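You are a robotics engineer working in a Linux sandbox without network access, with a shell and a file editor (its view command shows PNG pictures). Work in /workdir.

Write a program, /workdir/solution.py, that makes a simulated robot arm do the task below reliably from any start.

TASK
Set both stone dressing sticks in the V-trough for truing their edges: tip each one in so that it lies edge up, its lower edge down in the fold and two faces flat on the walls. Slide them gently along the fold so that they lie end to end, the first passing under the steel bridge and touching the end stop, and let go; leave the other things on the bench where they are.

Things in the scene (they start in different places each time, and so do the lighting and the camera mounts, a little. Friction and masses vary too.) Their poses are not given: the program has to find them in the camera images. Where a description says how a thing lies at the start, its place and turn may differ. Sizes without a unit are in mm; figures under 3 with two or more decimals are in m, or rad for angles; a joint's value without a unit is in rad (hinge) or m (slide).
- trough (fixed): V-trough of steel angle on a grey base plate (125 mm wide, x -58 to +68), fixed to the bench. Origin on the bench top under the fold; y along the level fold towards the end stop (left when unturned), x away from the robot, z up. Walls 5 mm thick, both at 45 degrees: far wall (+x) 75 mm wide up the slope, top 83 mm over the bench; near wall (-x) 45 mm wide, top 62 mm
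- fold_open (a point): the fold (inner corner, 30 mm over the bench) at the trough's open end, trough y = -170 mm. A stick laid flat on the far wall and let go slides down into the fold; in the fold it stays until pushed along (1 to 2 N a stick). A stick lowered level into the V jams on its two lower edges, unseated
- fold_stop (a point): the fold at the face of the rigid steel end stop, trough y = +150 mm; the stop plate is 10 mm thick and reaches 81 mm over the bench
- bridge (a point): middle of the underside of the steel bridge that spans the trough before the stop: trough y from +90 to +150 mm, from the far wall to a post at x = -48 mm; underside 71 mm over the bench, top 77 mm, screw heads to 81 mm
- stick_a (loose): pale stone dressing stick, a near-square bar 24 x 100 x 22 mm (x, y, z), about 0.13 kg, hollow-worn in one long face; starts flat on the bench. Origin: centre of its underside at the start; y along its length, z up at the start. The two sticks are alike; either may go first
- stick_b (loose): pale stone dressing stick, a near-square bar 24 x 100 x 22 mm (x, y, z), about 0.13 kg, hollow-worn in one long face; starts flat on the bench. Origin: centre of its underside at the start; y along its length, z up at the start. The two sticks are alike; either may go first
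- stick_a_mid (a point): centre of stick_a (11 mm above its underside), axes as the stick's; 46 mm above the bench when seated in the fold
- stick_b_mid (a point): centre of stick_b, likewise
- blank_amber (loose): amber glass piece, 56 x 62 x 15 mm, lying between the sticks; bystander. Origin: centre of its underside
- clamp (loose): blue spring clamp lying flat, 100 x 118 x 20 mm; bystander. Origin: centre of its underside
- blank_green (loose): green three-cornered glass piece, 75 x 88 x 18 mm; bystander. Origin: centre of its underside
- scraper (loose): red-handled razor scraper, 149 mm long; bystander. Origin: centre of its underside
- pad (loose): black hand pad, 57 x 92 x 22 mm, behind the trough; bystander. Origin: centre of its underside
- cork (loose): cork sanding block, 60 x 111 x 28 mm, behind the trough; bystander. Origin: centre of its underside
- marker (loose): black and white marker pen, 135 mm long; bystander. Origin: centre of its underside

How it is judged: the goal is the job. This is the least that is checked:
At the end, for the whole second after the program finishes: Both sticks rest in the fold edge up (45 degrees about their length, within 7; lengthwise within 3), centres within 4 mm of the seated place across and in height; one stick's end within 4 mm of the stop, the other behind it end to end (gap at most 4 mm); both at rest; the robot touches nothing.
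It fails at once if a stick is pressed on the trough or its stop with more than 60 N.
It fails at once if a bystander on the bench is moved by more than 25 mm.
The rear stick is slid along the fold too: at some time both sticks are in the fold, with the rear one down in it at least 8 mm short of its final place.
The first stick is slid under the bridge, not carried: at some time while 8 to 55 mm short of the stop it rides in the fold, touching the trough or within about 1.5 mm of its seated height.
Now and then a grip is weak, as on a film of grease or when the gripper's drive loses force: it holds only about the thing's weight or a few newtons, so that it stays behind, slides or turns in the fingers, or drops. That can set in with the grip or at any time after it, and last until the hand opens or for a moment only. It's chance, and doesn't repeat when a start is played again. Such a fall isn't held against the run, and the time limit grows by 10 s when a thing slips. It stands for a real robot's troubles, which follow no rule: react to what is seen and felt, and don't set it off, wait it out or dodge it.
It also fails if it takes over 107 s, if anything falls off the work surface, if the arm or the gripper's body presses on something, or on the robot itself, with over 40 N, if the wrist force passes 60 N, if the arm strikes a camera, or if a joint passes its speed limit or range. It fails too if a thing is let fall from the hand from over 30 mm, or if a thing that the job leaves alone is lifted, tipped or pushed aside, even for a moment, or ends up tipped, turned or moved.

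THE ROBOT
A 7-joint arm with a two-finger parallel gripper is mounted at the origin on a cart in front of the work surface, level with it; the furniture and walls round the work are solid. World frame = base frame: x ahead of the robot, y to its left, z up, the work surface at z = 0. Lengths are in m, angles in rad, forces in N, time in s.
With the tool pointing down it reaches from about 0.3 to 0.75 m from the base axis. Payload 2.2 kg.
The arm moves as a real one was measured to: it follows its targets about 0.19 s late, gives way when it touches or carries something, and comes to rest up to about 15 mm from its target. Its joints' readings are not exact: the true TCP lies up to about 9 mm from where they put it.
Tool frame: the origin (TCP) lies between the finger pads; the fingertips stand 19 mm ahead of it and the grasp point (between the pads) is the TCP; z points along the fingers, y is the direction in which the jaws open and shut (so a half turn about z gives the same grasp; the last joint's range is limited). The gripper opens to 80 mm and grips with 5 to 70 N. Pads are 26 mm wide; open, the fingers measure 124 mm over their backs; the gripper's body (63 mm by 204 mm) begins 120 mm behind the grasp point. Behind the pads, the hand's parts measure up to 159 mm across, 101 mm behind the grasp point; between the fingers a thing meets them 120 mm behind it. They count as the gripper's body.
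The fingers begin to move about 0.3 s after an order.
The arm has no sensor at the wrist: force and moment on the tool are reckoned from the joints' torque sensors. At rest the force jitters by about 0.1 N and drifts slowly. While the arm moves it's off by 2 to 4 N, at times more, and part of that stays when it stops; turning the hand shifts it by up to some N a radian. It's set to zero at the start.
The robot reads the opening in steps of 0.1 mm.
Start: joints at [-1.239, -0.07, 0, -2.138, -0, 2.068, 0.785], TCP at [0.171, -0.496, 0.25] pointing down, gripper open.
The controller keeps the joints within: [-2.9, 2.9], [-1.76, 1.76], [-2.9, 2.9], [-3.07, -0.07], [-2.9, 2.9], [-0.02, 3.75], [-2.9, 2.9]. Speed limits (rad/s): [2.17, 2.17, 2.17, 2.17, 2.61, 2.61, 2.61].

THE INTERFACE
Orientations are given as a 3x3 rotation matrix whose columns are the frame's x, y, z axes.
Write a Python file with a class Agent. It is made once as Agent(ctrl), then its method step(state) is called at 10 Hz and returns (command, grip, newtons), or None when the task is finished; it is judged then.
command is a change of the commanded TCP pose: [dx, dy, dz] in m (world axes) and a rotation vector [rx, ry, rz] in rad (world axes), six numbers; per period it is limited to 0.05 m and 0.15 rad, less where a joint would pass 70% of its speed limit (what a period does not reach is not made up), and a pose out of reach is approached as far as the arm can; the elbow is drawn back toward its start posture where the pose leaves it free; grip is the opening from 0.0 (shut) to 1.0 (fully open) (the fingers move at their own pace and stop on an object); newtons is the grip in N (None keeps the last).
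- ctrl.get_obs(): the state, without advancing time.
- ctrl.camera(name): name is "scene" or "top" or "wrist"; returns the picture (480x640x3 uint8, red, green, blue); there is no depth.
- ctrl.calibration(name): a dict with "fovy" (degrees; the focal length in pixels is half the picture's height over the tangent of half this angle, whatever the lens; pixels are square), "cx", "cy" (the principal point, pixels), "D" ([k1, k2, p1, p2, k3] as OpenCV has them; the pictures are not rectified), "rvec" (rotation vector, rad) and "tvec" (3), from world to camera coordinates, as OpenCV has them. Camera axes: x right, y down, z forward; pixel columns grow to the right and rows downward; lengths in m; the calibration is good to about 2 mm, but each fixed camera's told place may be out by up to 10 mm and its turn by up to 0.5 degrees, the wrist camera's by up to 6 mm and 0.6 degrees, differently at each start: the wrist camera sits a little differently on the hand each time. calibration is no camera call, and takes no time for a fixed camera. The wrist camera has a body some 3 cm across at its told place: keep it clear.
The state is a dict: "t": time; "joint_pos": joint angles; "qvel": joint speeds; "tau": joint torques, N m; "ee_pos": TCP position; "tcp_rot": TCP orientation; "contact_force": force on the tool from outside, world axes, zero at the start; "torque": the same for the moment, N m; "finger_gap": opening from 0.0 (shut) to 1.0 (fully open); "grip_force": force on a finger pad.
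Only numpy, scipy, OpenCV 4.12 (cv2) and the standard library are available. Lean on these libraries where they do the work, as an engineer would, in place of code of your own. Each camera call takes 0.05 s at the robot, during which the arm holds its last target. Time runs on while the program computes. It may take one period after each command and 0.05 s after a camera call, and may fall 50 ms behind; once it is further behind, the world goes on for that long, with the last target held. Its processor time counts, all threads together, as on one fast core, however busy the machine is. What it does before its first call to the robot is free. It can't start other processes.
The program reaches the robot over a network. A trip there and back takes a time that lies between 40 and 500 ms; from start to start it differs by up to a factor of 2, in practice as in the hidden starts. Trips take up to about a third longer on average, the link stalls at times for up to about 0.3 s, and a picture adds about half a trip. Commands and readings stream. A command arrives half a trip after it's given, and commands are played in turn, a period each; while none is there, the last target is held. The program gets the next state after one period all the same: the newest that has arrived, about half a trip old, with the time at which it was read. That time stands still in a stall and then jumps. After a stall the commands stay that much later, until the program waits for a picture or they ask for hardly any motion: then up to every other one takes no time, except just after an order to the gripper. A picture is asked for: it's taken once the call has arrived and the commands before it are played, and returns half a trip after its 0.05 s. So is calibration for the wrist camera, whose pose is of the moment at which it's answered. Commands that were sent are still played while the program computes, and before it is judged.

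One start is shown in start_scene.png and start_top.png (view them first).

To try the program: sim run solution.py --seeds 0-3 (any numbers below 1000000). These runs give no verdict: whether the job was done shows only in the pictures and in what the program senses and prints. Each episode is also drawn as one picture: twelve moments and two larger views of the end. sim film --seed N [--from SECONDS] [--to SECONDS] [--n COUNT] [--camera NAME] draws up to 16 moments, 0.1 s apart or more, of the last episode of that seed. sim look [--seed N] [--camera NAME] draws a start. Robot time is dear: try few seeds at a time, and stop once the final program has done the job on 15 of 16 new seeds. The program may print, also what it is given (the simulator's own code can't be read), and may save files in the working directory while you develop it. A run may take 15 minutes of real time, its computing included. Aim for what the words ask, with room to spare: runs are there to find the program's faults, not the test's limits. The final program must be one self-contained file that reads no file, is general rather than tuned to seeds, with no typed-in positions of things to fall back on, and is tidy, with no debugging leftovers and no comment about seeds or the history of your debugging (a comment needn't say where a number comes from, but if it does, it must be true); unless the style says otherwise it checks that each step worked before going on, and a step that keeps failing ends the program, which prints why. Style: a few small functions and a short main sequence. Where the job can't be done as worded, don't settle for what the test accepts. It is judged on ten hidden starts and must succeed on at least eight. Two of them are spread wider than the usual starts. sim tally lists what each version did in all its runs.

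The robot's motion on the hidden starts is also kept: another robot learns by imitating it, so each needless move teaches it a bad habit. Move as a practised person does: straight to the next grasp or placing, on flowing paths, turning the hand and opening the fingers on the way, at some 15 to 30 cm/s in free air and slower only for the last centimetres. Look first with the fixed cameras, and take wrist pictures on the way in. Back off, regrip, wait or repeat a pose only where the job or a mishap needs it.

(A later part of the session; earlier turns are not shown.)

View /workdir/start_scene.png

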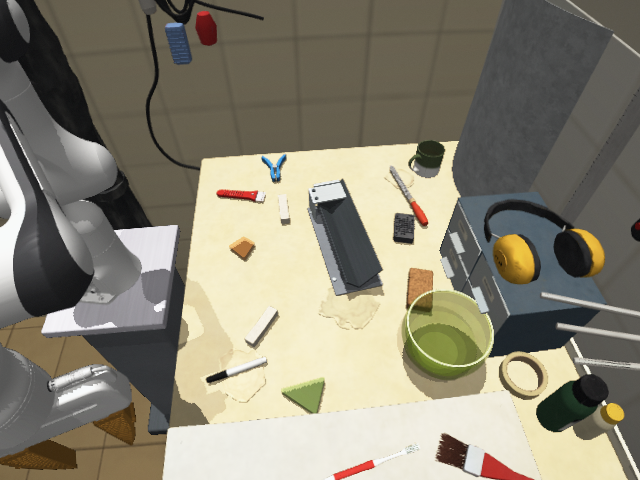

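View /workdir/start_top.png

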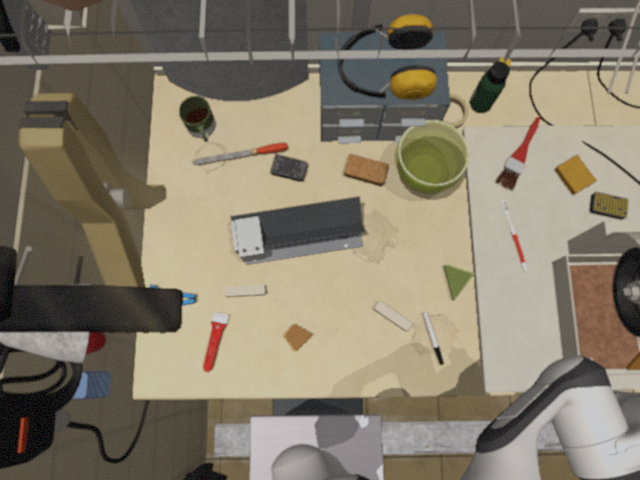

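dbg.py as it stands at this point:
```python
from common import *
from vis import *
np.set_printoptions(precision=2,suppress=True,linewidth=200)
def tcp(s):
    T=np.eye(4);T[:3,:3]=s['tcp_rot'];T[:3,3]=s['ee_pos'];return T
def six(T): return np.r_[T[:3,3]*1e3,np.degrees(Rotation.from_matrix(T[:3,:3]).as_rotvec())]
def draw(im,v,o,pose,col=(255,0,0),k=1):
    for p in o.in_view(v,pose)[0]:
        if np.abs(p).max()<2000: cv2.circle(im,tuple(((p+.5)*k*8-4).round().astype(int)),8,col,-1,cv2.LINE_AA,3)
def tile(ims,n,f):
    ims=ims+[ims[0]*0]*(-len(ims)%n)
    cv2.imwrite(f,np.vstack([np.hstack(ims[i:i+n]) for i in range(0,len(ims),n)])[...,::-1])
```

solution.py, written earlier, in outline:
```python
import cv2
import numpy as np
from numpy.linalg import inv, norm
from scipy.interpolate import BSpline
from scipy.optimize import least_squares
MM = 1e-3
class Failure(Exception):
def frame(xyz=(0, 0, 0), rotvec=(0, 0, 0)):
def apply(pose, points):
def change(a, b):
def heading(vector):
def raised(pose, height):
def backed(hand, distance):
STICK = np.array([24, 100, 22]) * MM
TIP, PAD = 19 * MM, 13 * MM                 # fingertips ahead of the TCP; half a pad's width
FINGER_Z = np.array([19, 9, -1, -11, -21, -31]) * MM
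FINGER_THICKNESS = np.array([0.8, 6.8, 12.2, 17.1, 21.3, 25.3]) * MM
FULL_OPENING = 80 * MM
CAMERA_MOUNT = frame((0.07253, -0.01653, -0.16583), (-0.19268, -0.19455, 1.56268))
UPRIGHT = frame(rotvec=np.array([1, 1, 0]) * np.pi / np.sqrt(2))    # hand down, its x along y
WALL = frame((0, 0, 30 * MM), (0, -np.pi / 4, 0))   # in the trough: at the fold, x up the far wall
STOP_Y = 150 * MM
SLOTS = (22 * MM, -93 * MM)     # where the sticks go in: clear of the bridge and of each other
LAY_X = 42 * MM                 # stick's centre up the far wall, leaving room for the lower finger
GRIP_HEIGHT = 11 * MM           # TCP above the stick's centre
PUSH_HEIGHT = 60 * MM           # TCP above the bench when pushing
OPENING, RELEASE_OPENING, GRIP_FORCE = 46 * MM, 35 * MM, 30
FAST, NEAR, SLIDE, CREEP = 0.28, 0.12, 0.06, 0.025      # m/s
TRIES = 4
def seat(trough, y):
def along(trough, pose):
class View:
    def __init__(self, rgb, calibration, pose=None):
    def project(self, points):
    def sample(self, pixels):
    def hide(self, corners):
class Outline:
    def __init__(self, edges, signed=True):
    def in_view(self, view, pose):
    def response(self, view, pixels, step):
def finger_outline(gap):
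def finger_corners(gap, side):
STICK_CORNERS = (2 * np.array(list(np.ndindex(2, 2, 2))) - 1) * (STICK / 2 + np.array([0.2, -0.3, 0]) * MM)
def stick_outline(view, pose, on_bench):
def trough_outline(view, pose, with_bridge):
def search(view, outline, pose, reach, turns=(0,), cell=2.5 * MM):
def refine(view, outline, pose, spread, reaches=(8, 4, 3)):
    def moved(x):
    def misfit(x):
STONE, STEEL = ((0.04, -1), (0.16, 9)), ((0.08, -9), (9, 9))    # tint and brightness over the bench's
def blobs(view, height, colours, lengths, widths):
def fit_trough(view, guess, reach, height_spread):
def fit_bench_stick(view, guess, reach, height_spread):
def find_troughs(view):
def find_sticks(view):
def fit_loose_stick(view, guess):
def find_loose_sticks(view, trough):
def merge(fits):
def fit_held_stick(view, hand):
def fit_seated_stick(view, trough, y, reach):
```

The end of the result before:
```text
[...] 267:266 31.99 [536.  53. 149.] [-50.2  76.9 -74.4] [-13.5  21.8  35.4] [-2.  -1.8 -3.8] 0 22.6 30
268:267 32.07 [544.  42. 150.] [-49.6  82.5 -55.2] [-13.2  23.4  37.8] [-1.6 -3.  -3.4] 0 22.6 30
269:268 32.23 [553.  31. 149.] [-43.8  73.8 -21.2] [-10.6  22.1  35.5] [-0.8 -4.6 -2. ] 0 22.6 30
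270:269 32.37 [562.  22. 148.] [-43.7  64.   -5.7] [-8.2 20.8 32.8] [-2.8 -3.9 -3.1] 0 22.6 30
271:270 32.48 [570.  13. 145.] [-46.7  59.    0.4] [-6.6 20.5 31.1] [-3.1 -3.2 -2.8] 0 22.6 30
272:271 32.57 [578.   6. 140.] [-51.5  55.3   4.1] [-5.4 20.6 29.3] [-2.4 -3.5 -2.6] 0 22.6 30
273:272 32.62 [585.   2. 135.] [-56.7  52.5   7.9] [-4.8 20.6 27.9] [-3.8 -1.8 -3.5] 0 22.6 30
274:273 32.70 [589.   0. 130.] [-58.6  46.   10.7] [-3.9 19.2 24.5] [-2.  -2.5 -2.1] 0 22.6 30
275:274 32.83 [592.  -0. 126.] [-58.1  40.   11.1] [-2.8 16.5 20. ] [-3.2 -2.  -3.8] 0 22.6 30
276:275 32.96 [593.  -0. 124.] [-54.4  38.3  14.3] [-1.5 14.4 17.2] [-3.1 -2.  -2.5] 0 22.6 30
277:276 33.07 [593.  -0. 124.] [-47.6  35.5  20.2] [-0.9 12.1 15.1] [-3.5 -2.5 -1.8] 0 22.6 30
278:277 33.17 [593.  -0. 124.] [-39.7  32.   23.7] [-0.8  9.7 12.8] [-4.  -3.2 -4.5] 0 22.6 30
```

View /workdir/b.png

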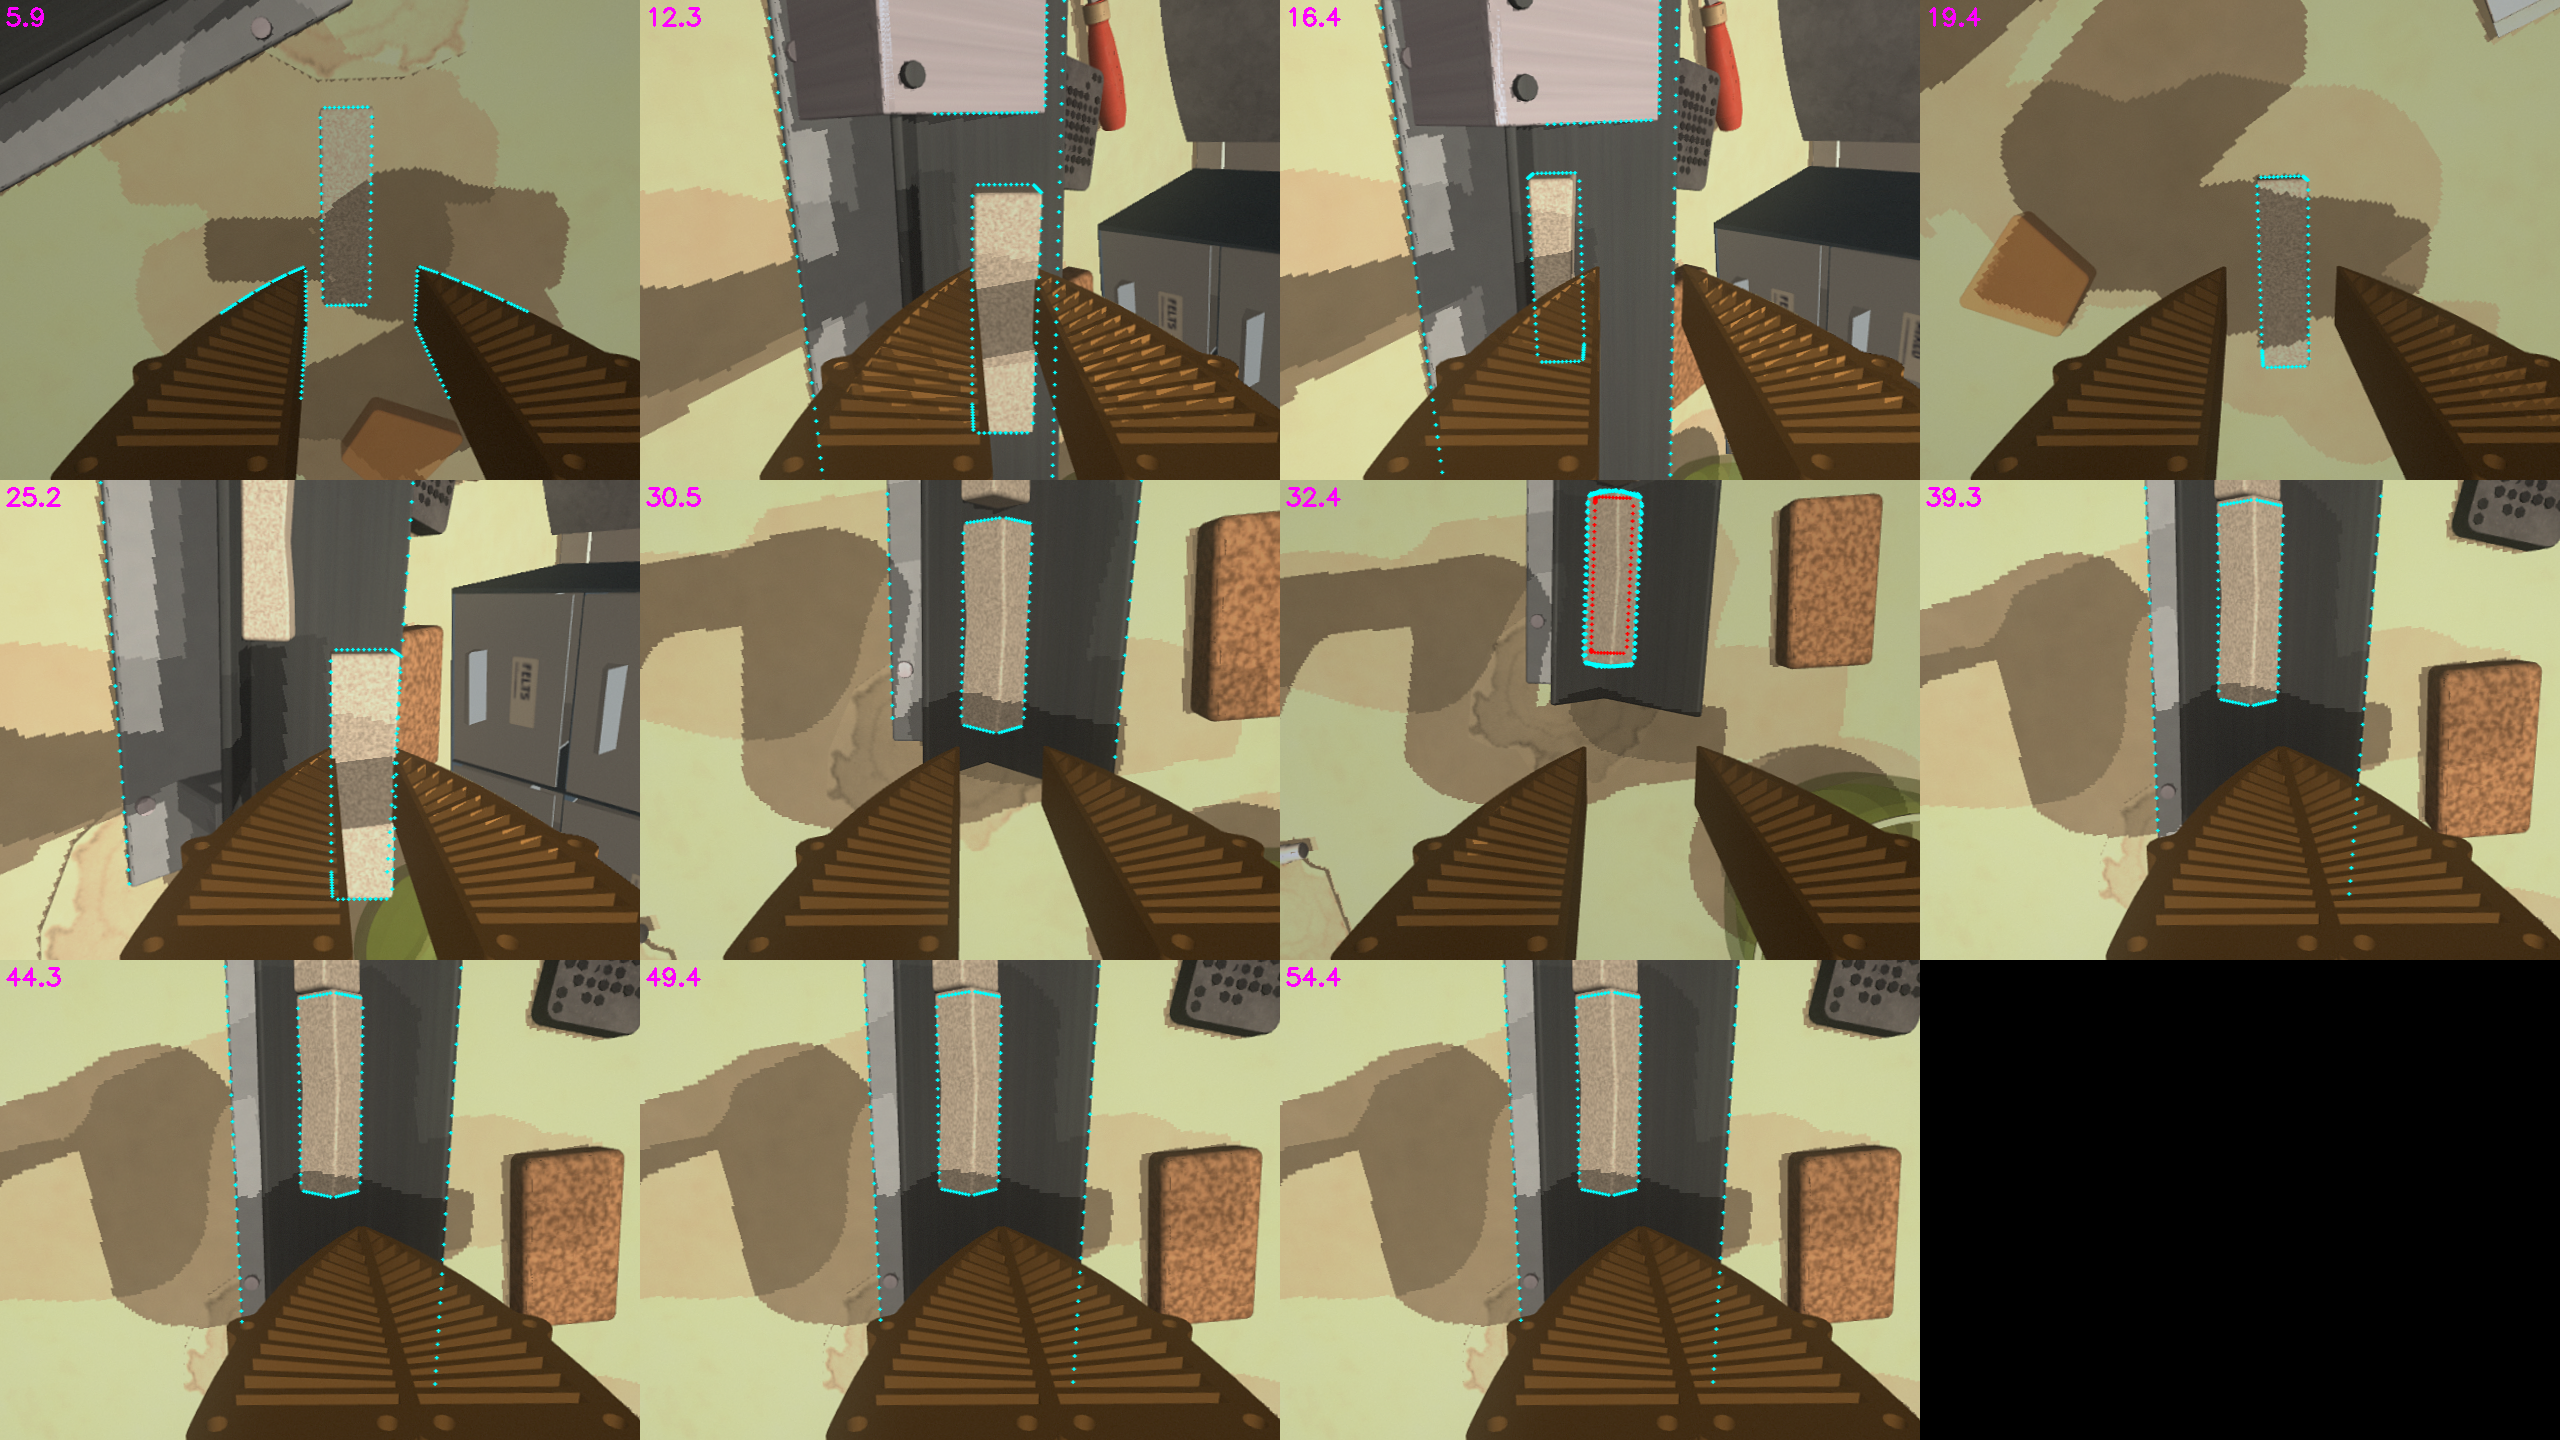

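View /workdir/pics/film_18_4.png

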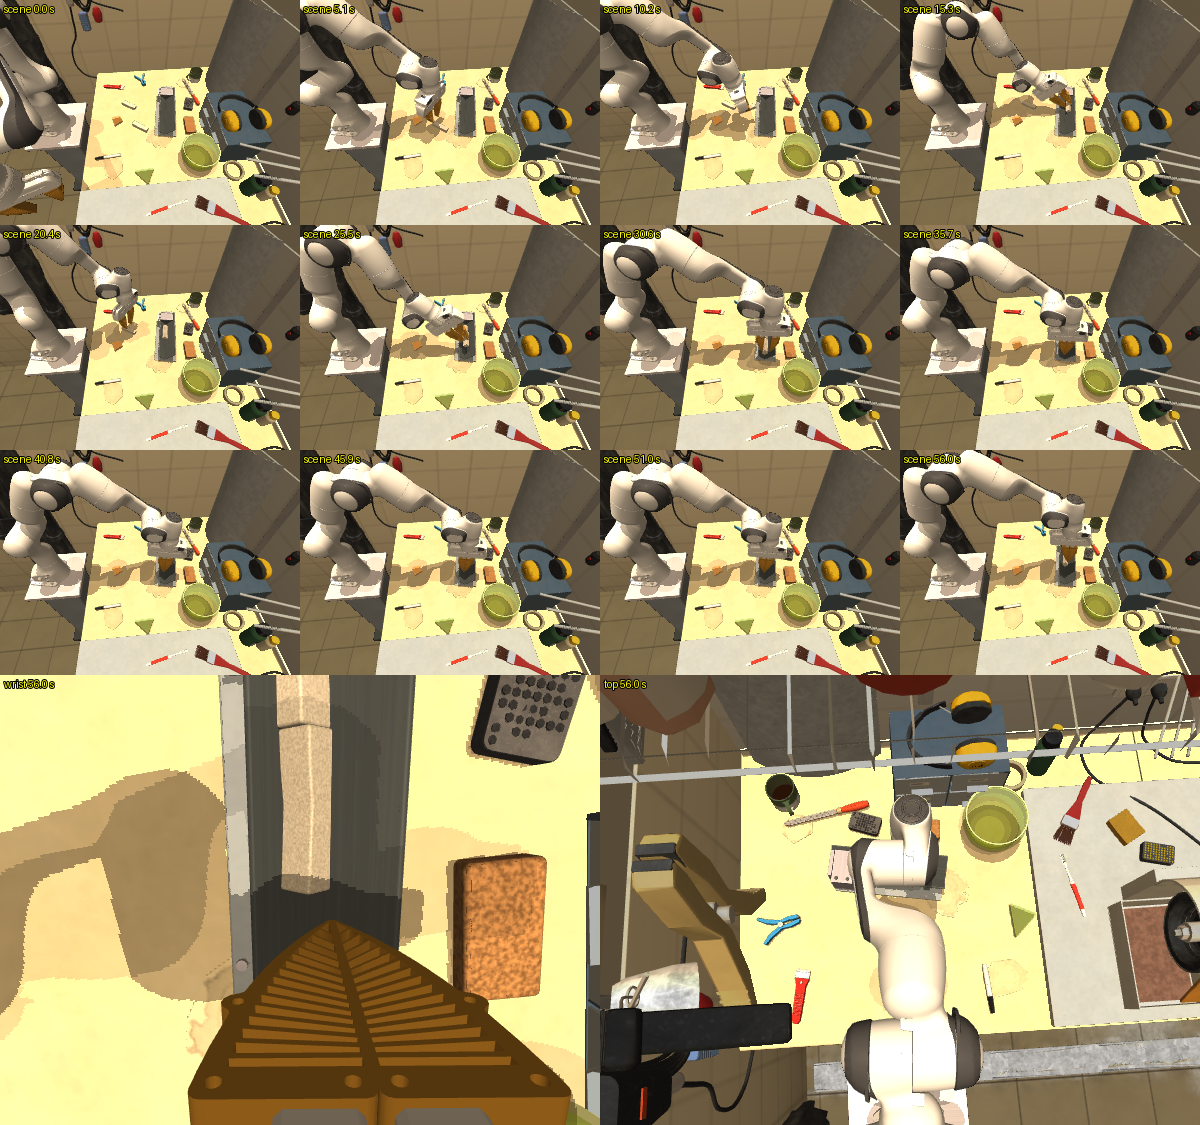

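```bash
cd /workdir; cat > t7.py <<'E'
from dbg import *
import solution as S
R=pickle.load(open('d/r_666_19.pkl','rb'));R2=pickle.load(open('d/r_614_93.pkl','rb'))
ims=[]
def orth(P,T,z,x0=-.07,x1=.07):
    v=S.View(P[0],P[1],P[2]);X,Y=np.meshgrid(np.arange(x0,x1,.0005),np.arange(.2,-.2,-.0005))
    uv=v.project(apply(T,np.stack([X,Y,z(X)],-1)));im=cv2.remap(cv2.undistort(P[0],v.K,P[1]['D']),uv.astype('f4'),None,1)
    for y in(160,150,90,50,-50,-170): im[400-2*y,::3]=(255,0,0)
    for x in(-58,0,47,53): im[::4,140+2*x]=(255,0,0)
    return im
for Rr,ids in((R,(0,1,3,4,6,7,9)),(R2,(0,1,3,4,5,10,11))):
  for zf in(lambda X:X*0+.077,lambda X:np.where(X>-.035,.03+abs(X),.006)):
    for i in ids:
        P=Rr['pics'][i];T=[f[2] for f in P[4] if len(f[0])>=70 and abs(f[2][2,3])<.008][0];ims.append(orth(P,T,zf))
tile(ims[:14],7,'a.png')
E
python3 t7.py
cat > t8.py <<'E'
from dbg import *
import solution as S
R=pickle.load(open('d/r_666_19.pkl','rb'));L=R['log']
T=tcp(L[0][0]);W=np.array([0,.06,.06,.06,.06,.06,0])
for i,(s,g,q,o,tr,r,lead) in enumerate(L[:-1]):
    c=r[0];T=T.copy();T[:3,:3]=frame(rotvec=c[3:])[:3,:3]@T[:3,:3];T[:3,3]+=c[:3]
    qc=s['joint_pos'].copy()
    for k in range(4): qc=qc+S.toward(qc,T,.01)[0]
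    if 286<=i<=362 or 36<=i<=56: print(i,'%.2f'%s['t'],(qc[[1,3,5]]*1e3).round(),(s['joint_pos'][[1,3,5]]*1e3).round(),(s['qvel'][[1,3,5]]*1e3).round(),(lead[[1,3,5]]*1e3).round(),s['tau'][[1,3,5]].round(1),(S.change(T,S.kinematics(q+lead)[0])[:3]*1e3).round(1))
E
python3 t8.py
```

View /workdir/a.png

```text
36 6.32 [  253. -2355.  2603.] [   70. -2448.  2515.] [ 1.  1. -0.] [14. 15. 10.] [-25.9  18.2   2.1] [-0.  0. -0.]
37 6.42 [  271. -2351.  2616.] [   70. -2448.  2515.] [0. 1. 0.] [14. 15. 10.] [-25.9  18.2   2.1] [-0.  0. -0.]
38 6.62 [  286. -2348.  2627.] [   71. -2448.  2516.] [12. 11. 19.] [14. 15. 10.] [-24.7  18.    2.1] [-0.  0. -0.]
39 6.72 [  296. -2347.  2636.] [   76. -2444.  2519.] [84. 55. 43.] [14. 15. 10.] [-25.1  17.4   1.8] [-0.  0. -0.]
40 6.83 [  301. -2347.  2642.] [   87. -2438.  2525.] [152.  84.  82.] [14. 15. 10.] [-24.1  17.1   1.9] [-0.  0. -0.]
41 6.92 [  303. -2347.  2645.] [  107. -2427.  2536.] [258. 126. 140.] [14. 15. 10.] [-25.1  17.6   2.3] [-0.  0. -0.]
42 7.03 [  302. -2347.  2646.] [  137. -2414.  2552.] [335. 139. 184.] [14. 15. 10.] [-26.6  17.7   2.5] [-0.  0. -0.]
43 7.15 [  300. -2348.  2647.] [  181. -2397.  2576.] [347. 120. 192.] [13. 15. 10.] [-28.5  16.7   2. ] [-0.  0. -0.]
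44 7.25 [  298. -2348.  2647.] [  213. -2387.  2595.] [293.  92. 166.] [12. 14. 10.] [-29.8  16.4   2. ] [-0.  0. -0.]
45 7.32 [  297. -2348.  2648.] [  231. -2381.  2605.] [245.  76. 145.] [11. 14. 10.] [-30.4  16.3   1.9] [-0.  0. -0.]
46 7.37 [  296. -2349.  2648.] [  242. -2378.  2612.] [210.  62. 129.] [10. 14. 10.] [-30.6  16.1   1.9] [-0.  0. -0.]
47 7.47 [  294. -2349.  2648.] [  260. -2373.  2623.] [146.  41.  98.] [ 9. 14. 10.] [-31.5  16.5   2.1] [-0.  0. -0.]
48 7.66 [  292. -2349.  2648.] [  278. -2367.  2636.] [53. 19. 35.] [ 8. 14. 10.] [-32.   16.6   2.2] [-0.  0. -0.]
49 7.72 [  291. -2350.  2649.] [  281. -2366.  2638.] [29. 14. 18.] [ 7. 13. 10.] [-31.9  16.4   2.1] [-0.  0. -0.]
50 7.78 [  291. -2350.  2649.] [  282. -2365.  2638.] [15. 10.  8.] [ 7. 13. 10.] [-31.9  16.1   1.9] [-0.  0. -0.]
51 7.88 [  290. -2350.  2649.] [  283. -2365.  2639.] [ 1. 10.  1.] [ 6. 13. 10.] [-31.4  15.4   1.7] [-0.  0. -0.]
52 7.92 [  289. -2350.  2649.] [  283. -2364.  2639.] [ 1. 11.  1.] [ 5. 13. 10.] [-31.5  15.8   1.9] [-0.  0. -0.]
53 8.01 [  288. -2350.  2649.] [  283. -2363.  2639.] [ 1.  8. -1.] [ 5. 13. 10.] [-31.6  15.7   1.8] [-0.  0. -0.]
54 8.11 [  288. -2350.  2649.] [  283. -2363.  2639.] [-0.  5.  3.] [ 4. 13. 10.] [-32.   16.1   2. ] [-0.  0. -0.]
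55 8.33 [  280. -2351.  2643.] [  283. -2362.  2639.] [1. 4. 6.] [-1. 12.  6.] [-32.1  16.1   2. ] [-0.  0. -0.]
56 8.43 [  253. -2355.  2616.] [  283. -2361.  2639.] [-1.  5.  2.] [-14.  10. -10.] [-32.2  16.    2. ] [-0.  0. -0.]
286 36.80 [  561. -1762.  2331.] [  546. -1793.  2327.] [ 1.  6. -2.] [ 14.  15. -10.] [-42.   17.5   0.3] [-5.6 -1.3 -8.1]
287 36.90 [  561. -1761.  2331.] [  546. -1792.  2327.] [-0. 10. -1.] [ 14.  15. -10.] [-42.6  17.9   0.3] [-5.6 -1.3 -8.1]
288 36.99 [  562. -1761.  2331.] [  546. -1791.  2327.] [ 1. 13. -4.] [ 14.  15. -10.] [-42.6  18.    0.2] [-5.6 -1.3 -8.1]
289 37.09 [  562. -1761.  2330.] [  546. -1791.  2327.] [-1.  1. -0.] [ 14.  15. -10.] [-43.2  18.5   0.3] [-5.6 -1.3 -8.1]
290 37.19 [  562. -1761.  2330.] [  546. -1791.  2327.] [ 1. -0. -0.] [ 14.  15. -10.] [-43.4  18.7   0.2] [-5.6 -1.3 -8.1]
291 37.27 [  560. -1763.  2331.] [  546. -1791.  2327.] [1. 2. 0.] [ 13.  13. -10.] [-43.2  18.8   0.3] [-5.6 -1.3 -8.1]
292 37.27 [  536. -1774.  2328.] [  546. -1791.  2327.] [1. 2. 0.] [ -6.   5. -10.] [-43.2  18.8   0.3] [-5.6 -1.3 -8.1]
293 37.48 [  511. -1778.  2312.] [  546. -1791.  2327.] [-0.  1. -1.] [-14.   1. -10.] [-43.4  18.8   0.1] [-5.6 -1.3 -8.1]
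294 37.58 [  493. -1770.  2291.] [  546. -1791.  2327.] [ 0.  0. -1.] [-14.   7. -10.] [-43.4  18.9   0.1] [-5.6 -1.3 -8.1]
295 37.69 [  476. -1757.  2270.] [  546. -1791.  2327.] [-1. -0. -1.] [-14.  15. -10.] [-43.4  19.    0.1] [-5.6 -1.3 -8.1]
296 37.79 [  461. -1752.  2249.] [  546. -1791.  2327.] [ 0.  1. -0.] [-14.  15. -10.] [-43.6  19.1   0.2] [-5.6 -1.3 -8.1]
297 37.89 [  449. -1747.  2233.] [  546. -1791.  2327.] [ 0.  0. -1.] [-14.  15. -10.] [-43.8  19.3   0.2] [-5.6 -1.3 -8.1]
298 37.99 [  443. -1743.  2223.] [  546. -1791.  2327.] [ 1. -0.  1.] [-14.  15. -10.] [-43.9  19.3   0.3] [-5.6 -1.3 -8.1]
299 38.10 [  440. -1742.  2219.] [  546. -1790.  2327.] [2. 4. 2.] [-14.  15. -10.] [-45.1  19.5   0.3] [-5.6 -1.3 -8.1]
300 38.20 [  440. -1742.  2218.] [  546. -1789.  2327.] [-17.  40.   7.] [-14.  15. -10.] [-47.1  19.7   0.1] [-5.6 -1.3 -8.1]
301 38.30 [  440. -1742.  2218.] [  540. -1783.  2327.] [-102.   54.  -17.] [-14.  15. -10.] [-47.3  20.   -0.2] [-5.6 -1.3 -8.1]
302 38.40 [  440. -1742.  2218.] [  526. -1777.  2318.] [-172.   80. -148.] [-14.  15. -10.] [-47.2  19.9  -0.4] [-5.6 -1.3 -8.1]
303 38.51 [  444. -1746.  2223.] [  505. -1767.  2297.] [-209.   95. -219.] [ 5. -1. -9.] [-45.1  19.   -0.6] [-5.6 -1.3 -8.1]
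304 39.39 [  459. -1767.  2251.] [  445. -1751.  2228.] [-0. -1. -1.] [ 14. -15.  10.] [-42.7  19.1  -0.7] [-5.6 -1.3 -8.1]
305 39.49 [  471. -1777.  2265.] [  445. -1751.  2228.] [0. 1. 1.] [ 14. -15.  10.] [-42.8  19.2  -0.7] [-5.6 -1.3 -8.1]
306 39.59 [  484. -1785.  2281.] [  445. -1751.  2228.] [-0. -1.  0.] [ 14. -15.  10.] [-42.9  19.2  -0.6] [-5.6 -1.3 -8.1]
307 39.68 [  498. -1792.  2297.] [  445. -1751.  2228.] [-1. -1.  1.] [ 14. -15.  10.] [-42.9  19.2  -0.6] [-5.6 -1.3 -8.1]
308 39.78 [  512. -1798.  2313.] [  445. -1751.  2228.] [-0.  1. -0.] [ 14. -15.  10.] [-42.9  19.3  -0.6] [-5.6 -1.3 -8.1]
309 39.90 [  523. -1802.  2326.] [  445. -1751.  2228.] [-0.  0. -4.] [ 14. -15.  10.] [-42.4  18.9  -0.6] [-5.6 -1.3 -8.1]
310 40.00 [  532. -1804.  2336.] [  445. -1752.  2227.] [  5. -12.   3.] [ 14. -15.  10.] [-39.4  16.8  -0.7] [-5.6 -1.3 -8.1]
311 40.04 [  541. -1806.  2345.] [  445. -1753.  2227.] [ 19. -47.  -2.] [ 14. -15.  10.] [-38.   15.9  -0.5] [-5.6 -1.3 -8.1]
312 40.12 [  547. -1807.  2352.] [  449. -1759.  2227.] [ 72. -96.  -2.] [ 14. -15.  10.] [-38.5  16.1  -0.1] [-5.6 -1.3 -8.1]
313 40.19 [  551. -1807.  2357.] [  455. -1766.  2227.] [112. -98.  34.] [ 14. -15.  10.] [-38.6  15.9   0.1] [-5.6 -1.3 -8.1]
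314 40.40 [  552. -1807.  2359.] [  485. -1784.  2253.] [156. -73. 161.] [ 14. -15.  10.] [-40.6  16.6   0.3] [-5.6 -1.3 -8.1]
315 40.49 [  553. -1807.  2359.] [  499. -1790.  2268.] [152. -58. 161.] [ 14. -15.  10.] [-41.1  16.8   0.5] [-5.6 -1.3 -8.1]
316 40.59 [  553. -1807.  2359.] [  513. -1795.  2283.] [130. -36. 131.] [ 14. -15.  10.] [-41.3  16.1   0.1] [-5.6 -1.3 -8.1]
317 40.66 [  554. -1802.  2357.] [  521. -1797.  2290.] [102. -18. 102.] [ 14. -11.   8.] [-41.5  16.1   0.2] [-5.6 -1.3 -8.1]
318 40.73 [  555. -1795.  2354.] [  527. -1798.  2297.] [ 80. -14.  88.] [14. -6.  6.] [-41.8  16.2   0.3] [-5.6 -1.3 -8.1]
319 40.83 [  556. -1789.  2351.] [  534. -1799.  2308.] [ 40.  -2. 116.] [14. -2.  5.] [-39.9  14.7  -0.4] [-5.6 -1.3 -8.1]
320 40.93 [  557. -1783.  2349.] [  537. -1799.  2315.] [27. -0. 60.] [14.  2.  3.] [-39.6  14.7  -0. ] [-5.6 -1.3 -8.1]
321 41.03 [  558. -1778.  2347.] [  540. -1799.  2321.] [21.  0. 48.] [14.  6.  1.] [-38.9  14.5  -0. ] [-5.6 -1.3 -8.1]
322 41.20 [  559. -1774.  2345.] [  542. -1799.  2326.] [ 7.  1. 16.] [14.  9. -0.] [-39.7  15.3   0.3] [-5.6 -1.3 -8.1]
323 41.30 [  560. -1770.  2343.] [  542. -1799.  2327.] [1. 0. 2.] [14. 12. -1.] [-39.8  15.2   0.2] [-5.6 -1.3 -8.1]
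324 41.40 [  560. -1766.  2341.] [  543. -1799.  2328.] [ 9.  1. 25.] [14. 15. -3.] [-40.3  15.7   0.1] [-5.6 -1.3 -8.1]
325 41.47 [  561. -1765.  2339.] [  543. -1799.  2330.] [ 5.  0. 28.] [14. 15. -4.] [-40.5  16.    0.1] [-5.6 -1.3 -8.1]
326 41.56 [  562. -1763.  2337.] [  543. -1799.  2332.] [-0.  0. 15.] [14. 15. -6.] [-40.1  15.9  -0.1] [-5.6 -1.3 -8.1]
327 41.66 [  563. -1762.  2336.] [  543. -1799.  2334.] [0. 7. 6.] [14. 15. -7.] [-40.4  16.3  -0.1] [-5.6 -1.3 -8.1]
328 41.80 [  563. -1761.  2334.] [  543. -1798.  2334.] [1. 0. 2.] [14. 15. -8.] [-41.7  17.2  -0.1] [-5.6 -1.3 -8.1]
329 41.91 [  564. -1761.  2333.] [  543. -1798.  2334.] [ 0.  2. -2.] [14. 15. -9.] [-41.7  17.6  -0.1] [-5.6 -1.3 -8.1]
330 42.01 [  564. -1761.  2333.] [  543. -1798.  2334.] [ 1.  1. -0.] [14. 15. -9.] [-42.   18.2   0.2] [-5.6 -1.3 -8.1]
331 42.08 [  564. -1761.  2333.] [  543. -1798.  2334.] [ 0.  1. -1.] [14. 15. -9.] [-42.2  18.6   0.3] [-5.6 -1.3 -8.1]
332 42.18 [  562. -1763.  2333.] [  543. -1798.  2334.] [ 0. -0.  1.] [13. 13. -9.] [-41.9  18.4   0.1] [-5.6 -1.3 -8.1]
333 42.31 [  545. -1775.  2331.] [  543. -1798.  2334.] [-1. -0.  1.] [ -0.   4. -10.] [-41.5  18.1  -0.1] [-5.6 -1.3 -8.1]
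334 42.41 [  519. -1786.  2321.] [  543. -1798.  2334.] [ 0. -0. -1.] [-14.  -4. -10.] [-41.3  18.1  -0.1] [-5.6 -1.3 -8.1]
335 42.48 [  503. -1785.  2305.] [  543. -1798.  2333.] [ 0.  1. -2.] [-14.  -4. -10.] [-41.3  17.9  -0.2] [-5.6 -1.3 -8.1]
336 42.56 [  487. -1776.  2287.] [  543. -1798.  2333.] [ 0.  0. -2.] [-14.   3. -10.] [-41.2  17.9  -0.3] [-5.6 -1.3 -8.1]
337 42.66 [  472. -1760.  2267.] [  543. -1797.  2333.] [-1. -1. -1.] [-14.  13. -10.] [-41.1  17.9  -0.3] [-5.6 -1.3 -8.1]
338 42.76 [  458. -1754.  2249.] [  543. -1797.  2333.] [-0. -0. -1.] [-14.  15. -10.] [-41.1  17.7  -0.4] [-5.6 -1.3 -8.1]
339 42.86 [  448. -1749.  2234.] [  543. -1797.  2333.] [1. 0. 0.] [-14.  15. -10.] [-41.   17.6  -0.4] [-5.6 -1.3 -8.1]
340 42.99 [  442. -1746.  2225.] [  543. -1797.  2333.] [1. 6. 5.] [-14.  15. -10.] [-43.9  18.2  -0.3] [-5.6 -1.3 -8.1]
341 43.09 [  440. -1745.  2222.] [  542. -1795.  2333.] [-36.  30.   1.] [-14.  15. -10.] [-46.2  18.6  -0.6] [-5.6 -1.3 -8.1]
342 43.12 [  440. -1745.  2221.] [  541. -1794.  2333.] [-60.  36.   2.] [-14.  15. -10.] [-47.2  19.3  -0.5] [-5.6 -1.3 -8.1]
343 43.23 [  440. -1745.  2221.] [  531. -1790.  2328.] [-130.   51. -108.] [-14.  15. -10.] [-48.7  21.6   0.4] [-5.6 -1.3 -8.1]
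344 43.38 [  440. -1745.  2221.] [  507. -1779.  2304.] [-182.  101. -184.] [-14.  15. -10.] [-44.8  19.   -0.6] [-5.6 -1.3 -8.1]
345 43.48 [  444. -1748.  2226.] [  488. -1768.  2284.] [-187.   97. -213.] [ 5.  0. -9.] [-43.5  18.2  -0.9] [-5.5 -1.2 -8.1]
346 44.36 [  460. -1770.  2254.] [  445. -1755.  2231.] [ 1.  0. -1.] [ 14. -15.  10.] [-43.7  19.5  -0.7] [-5.5 -1.2 -8.1]
347 44.46 [  472. -1778.  2267.] [  445. -1755.  2231.] [-0.  0. -1.] [ 14. -15.  10.] [-43.8  19.5  -0.7] [-5.5 -1.2 -8.1]
348 44.59 [  485. -1785.  2282.] [  445. -1755.  2231.] [ 1.  1. -0.] [ 14. -15.  10.] [-43.5  19.4  -0.7] [-5.5 -1.2 -8.1]
349 44.69 [  499. -1792.  2297.] [  445. -1755.  2231.] [0. 2. 0.] [ 14. -15.  10.] [-43.5  19.4  -0.7] [-5.5 -1.2 -8.1]
350 44.79 [  513. -1797.  2313.] [  445. -1755.  2231.] [ 0. -1.  1.] [ 14. -15.  10.] [-43.6  19.4  -0.8] [-5.5 -1.2 -8.1]
351 44.89 [  525. -1800.  2325.] [  445. -1755.  2231.] [ -0.  -1. -11.] [ 14. -15.  10.] [-42.3  18.6  -0.7] [-5.5 -1.2 -8.1]
352 44.99 [  534. -1802.  2335.] [  445. -1755.  2230.] [-1. -1. -5.] [ 14. -15.  10.] [-42.8  19.1  -0.5] [-5.5 -1.2 -8.1]
353 45.09 [  542. -1803.  2344.] [  445. -1755.  2230.] [  7. -14.  -1.] [ 14. -15.  10.] [-40.2  17.1  -0.6] [-5.5 -1.2 -8.1]
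354 45.17 [  548. -1804.  2351.] [  446. -1759.  2230.] [ 44. -78.  -1.] [ 14. -15.  10.] [-38.4  16.1  -0.2] [-5.5 -1.2 -8.1]
355 45.27 [  552. -1805.  2356.] [  454. -1767.  2230.] [108. -90.  17.] [ 14. -15.  10.] [-39.2  16.3   0.2] [-5.5 -1.2 -8.1]
356 45.33 [  554. -1805.  2357.] [  462. -1773.  2234.] [137. -85.  91.] [ 14. -15.  10.] [-39.   15.8  -0.1] [-5.5 -1.2 -8.1]
357 45.43 [  554. -1805.  2358.] [  477. -1781.  2246.] [157. -70. 144.] [ 14. -15.  10.] [-39.7  16.2   0.2] [-5.5 -1.2 -8.1]
358 45.53 [  554. -1804.  2357.] [  493. -1788.  2261.] [157. -54. 156.] [ 14. -15.  10.] [-40.8  17.    0.6] [-5.5 -1.2 -8.1]
359 45.69 [  555. -1800.  2355.] [  516. -1794.  2285.] [130. -29. 132.] [ 14. -11.   8.] [-41.4  16.3   0.3] [-5.5 -1.2 -8.1]
360 45.80 [  556. -1792.  2352.] [  529. -1797.  2298.] [ 99. -16. 104.] [14. -6.  6.] [-41.9  16.7   0.6] [-5.5 -1.2 -8.1]
361 45.90 [  558. -1784.  2349.] [  536. -1798.  2310.] [43. -0. 88.] [14. -0.  4.] [-40.1  15.2   0. ] [-5.5 -1.2 -8.1]
362 45.99 [  559. -1778.  2346.] [  539. -1798.  2317.] [24. -0. 53.] [14.  5.  2.] [-39.7  15.3   0.3] [-5.5 -1.2 -8.1]
```

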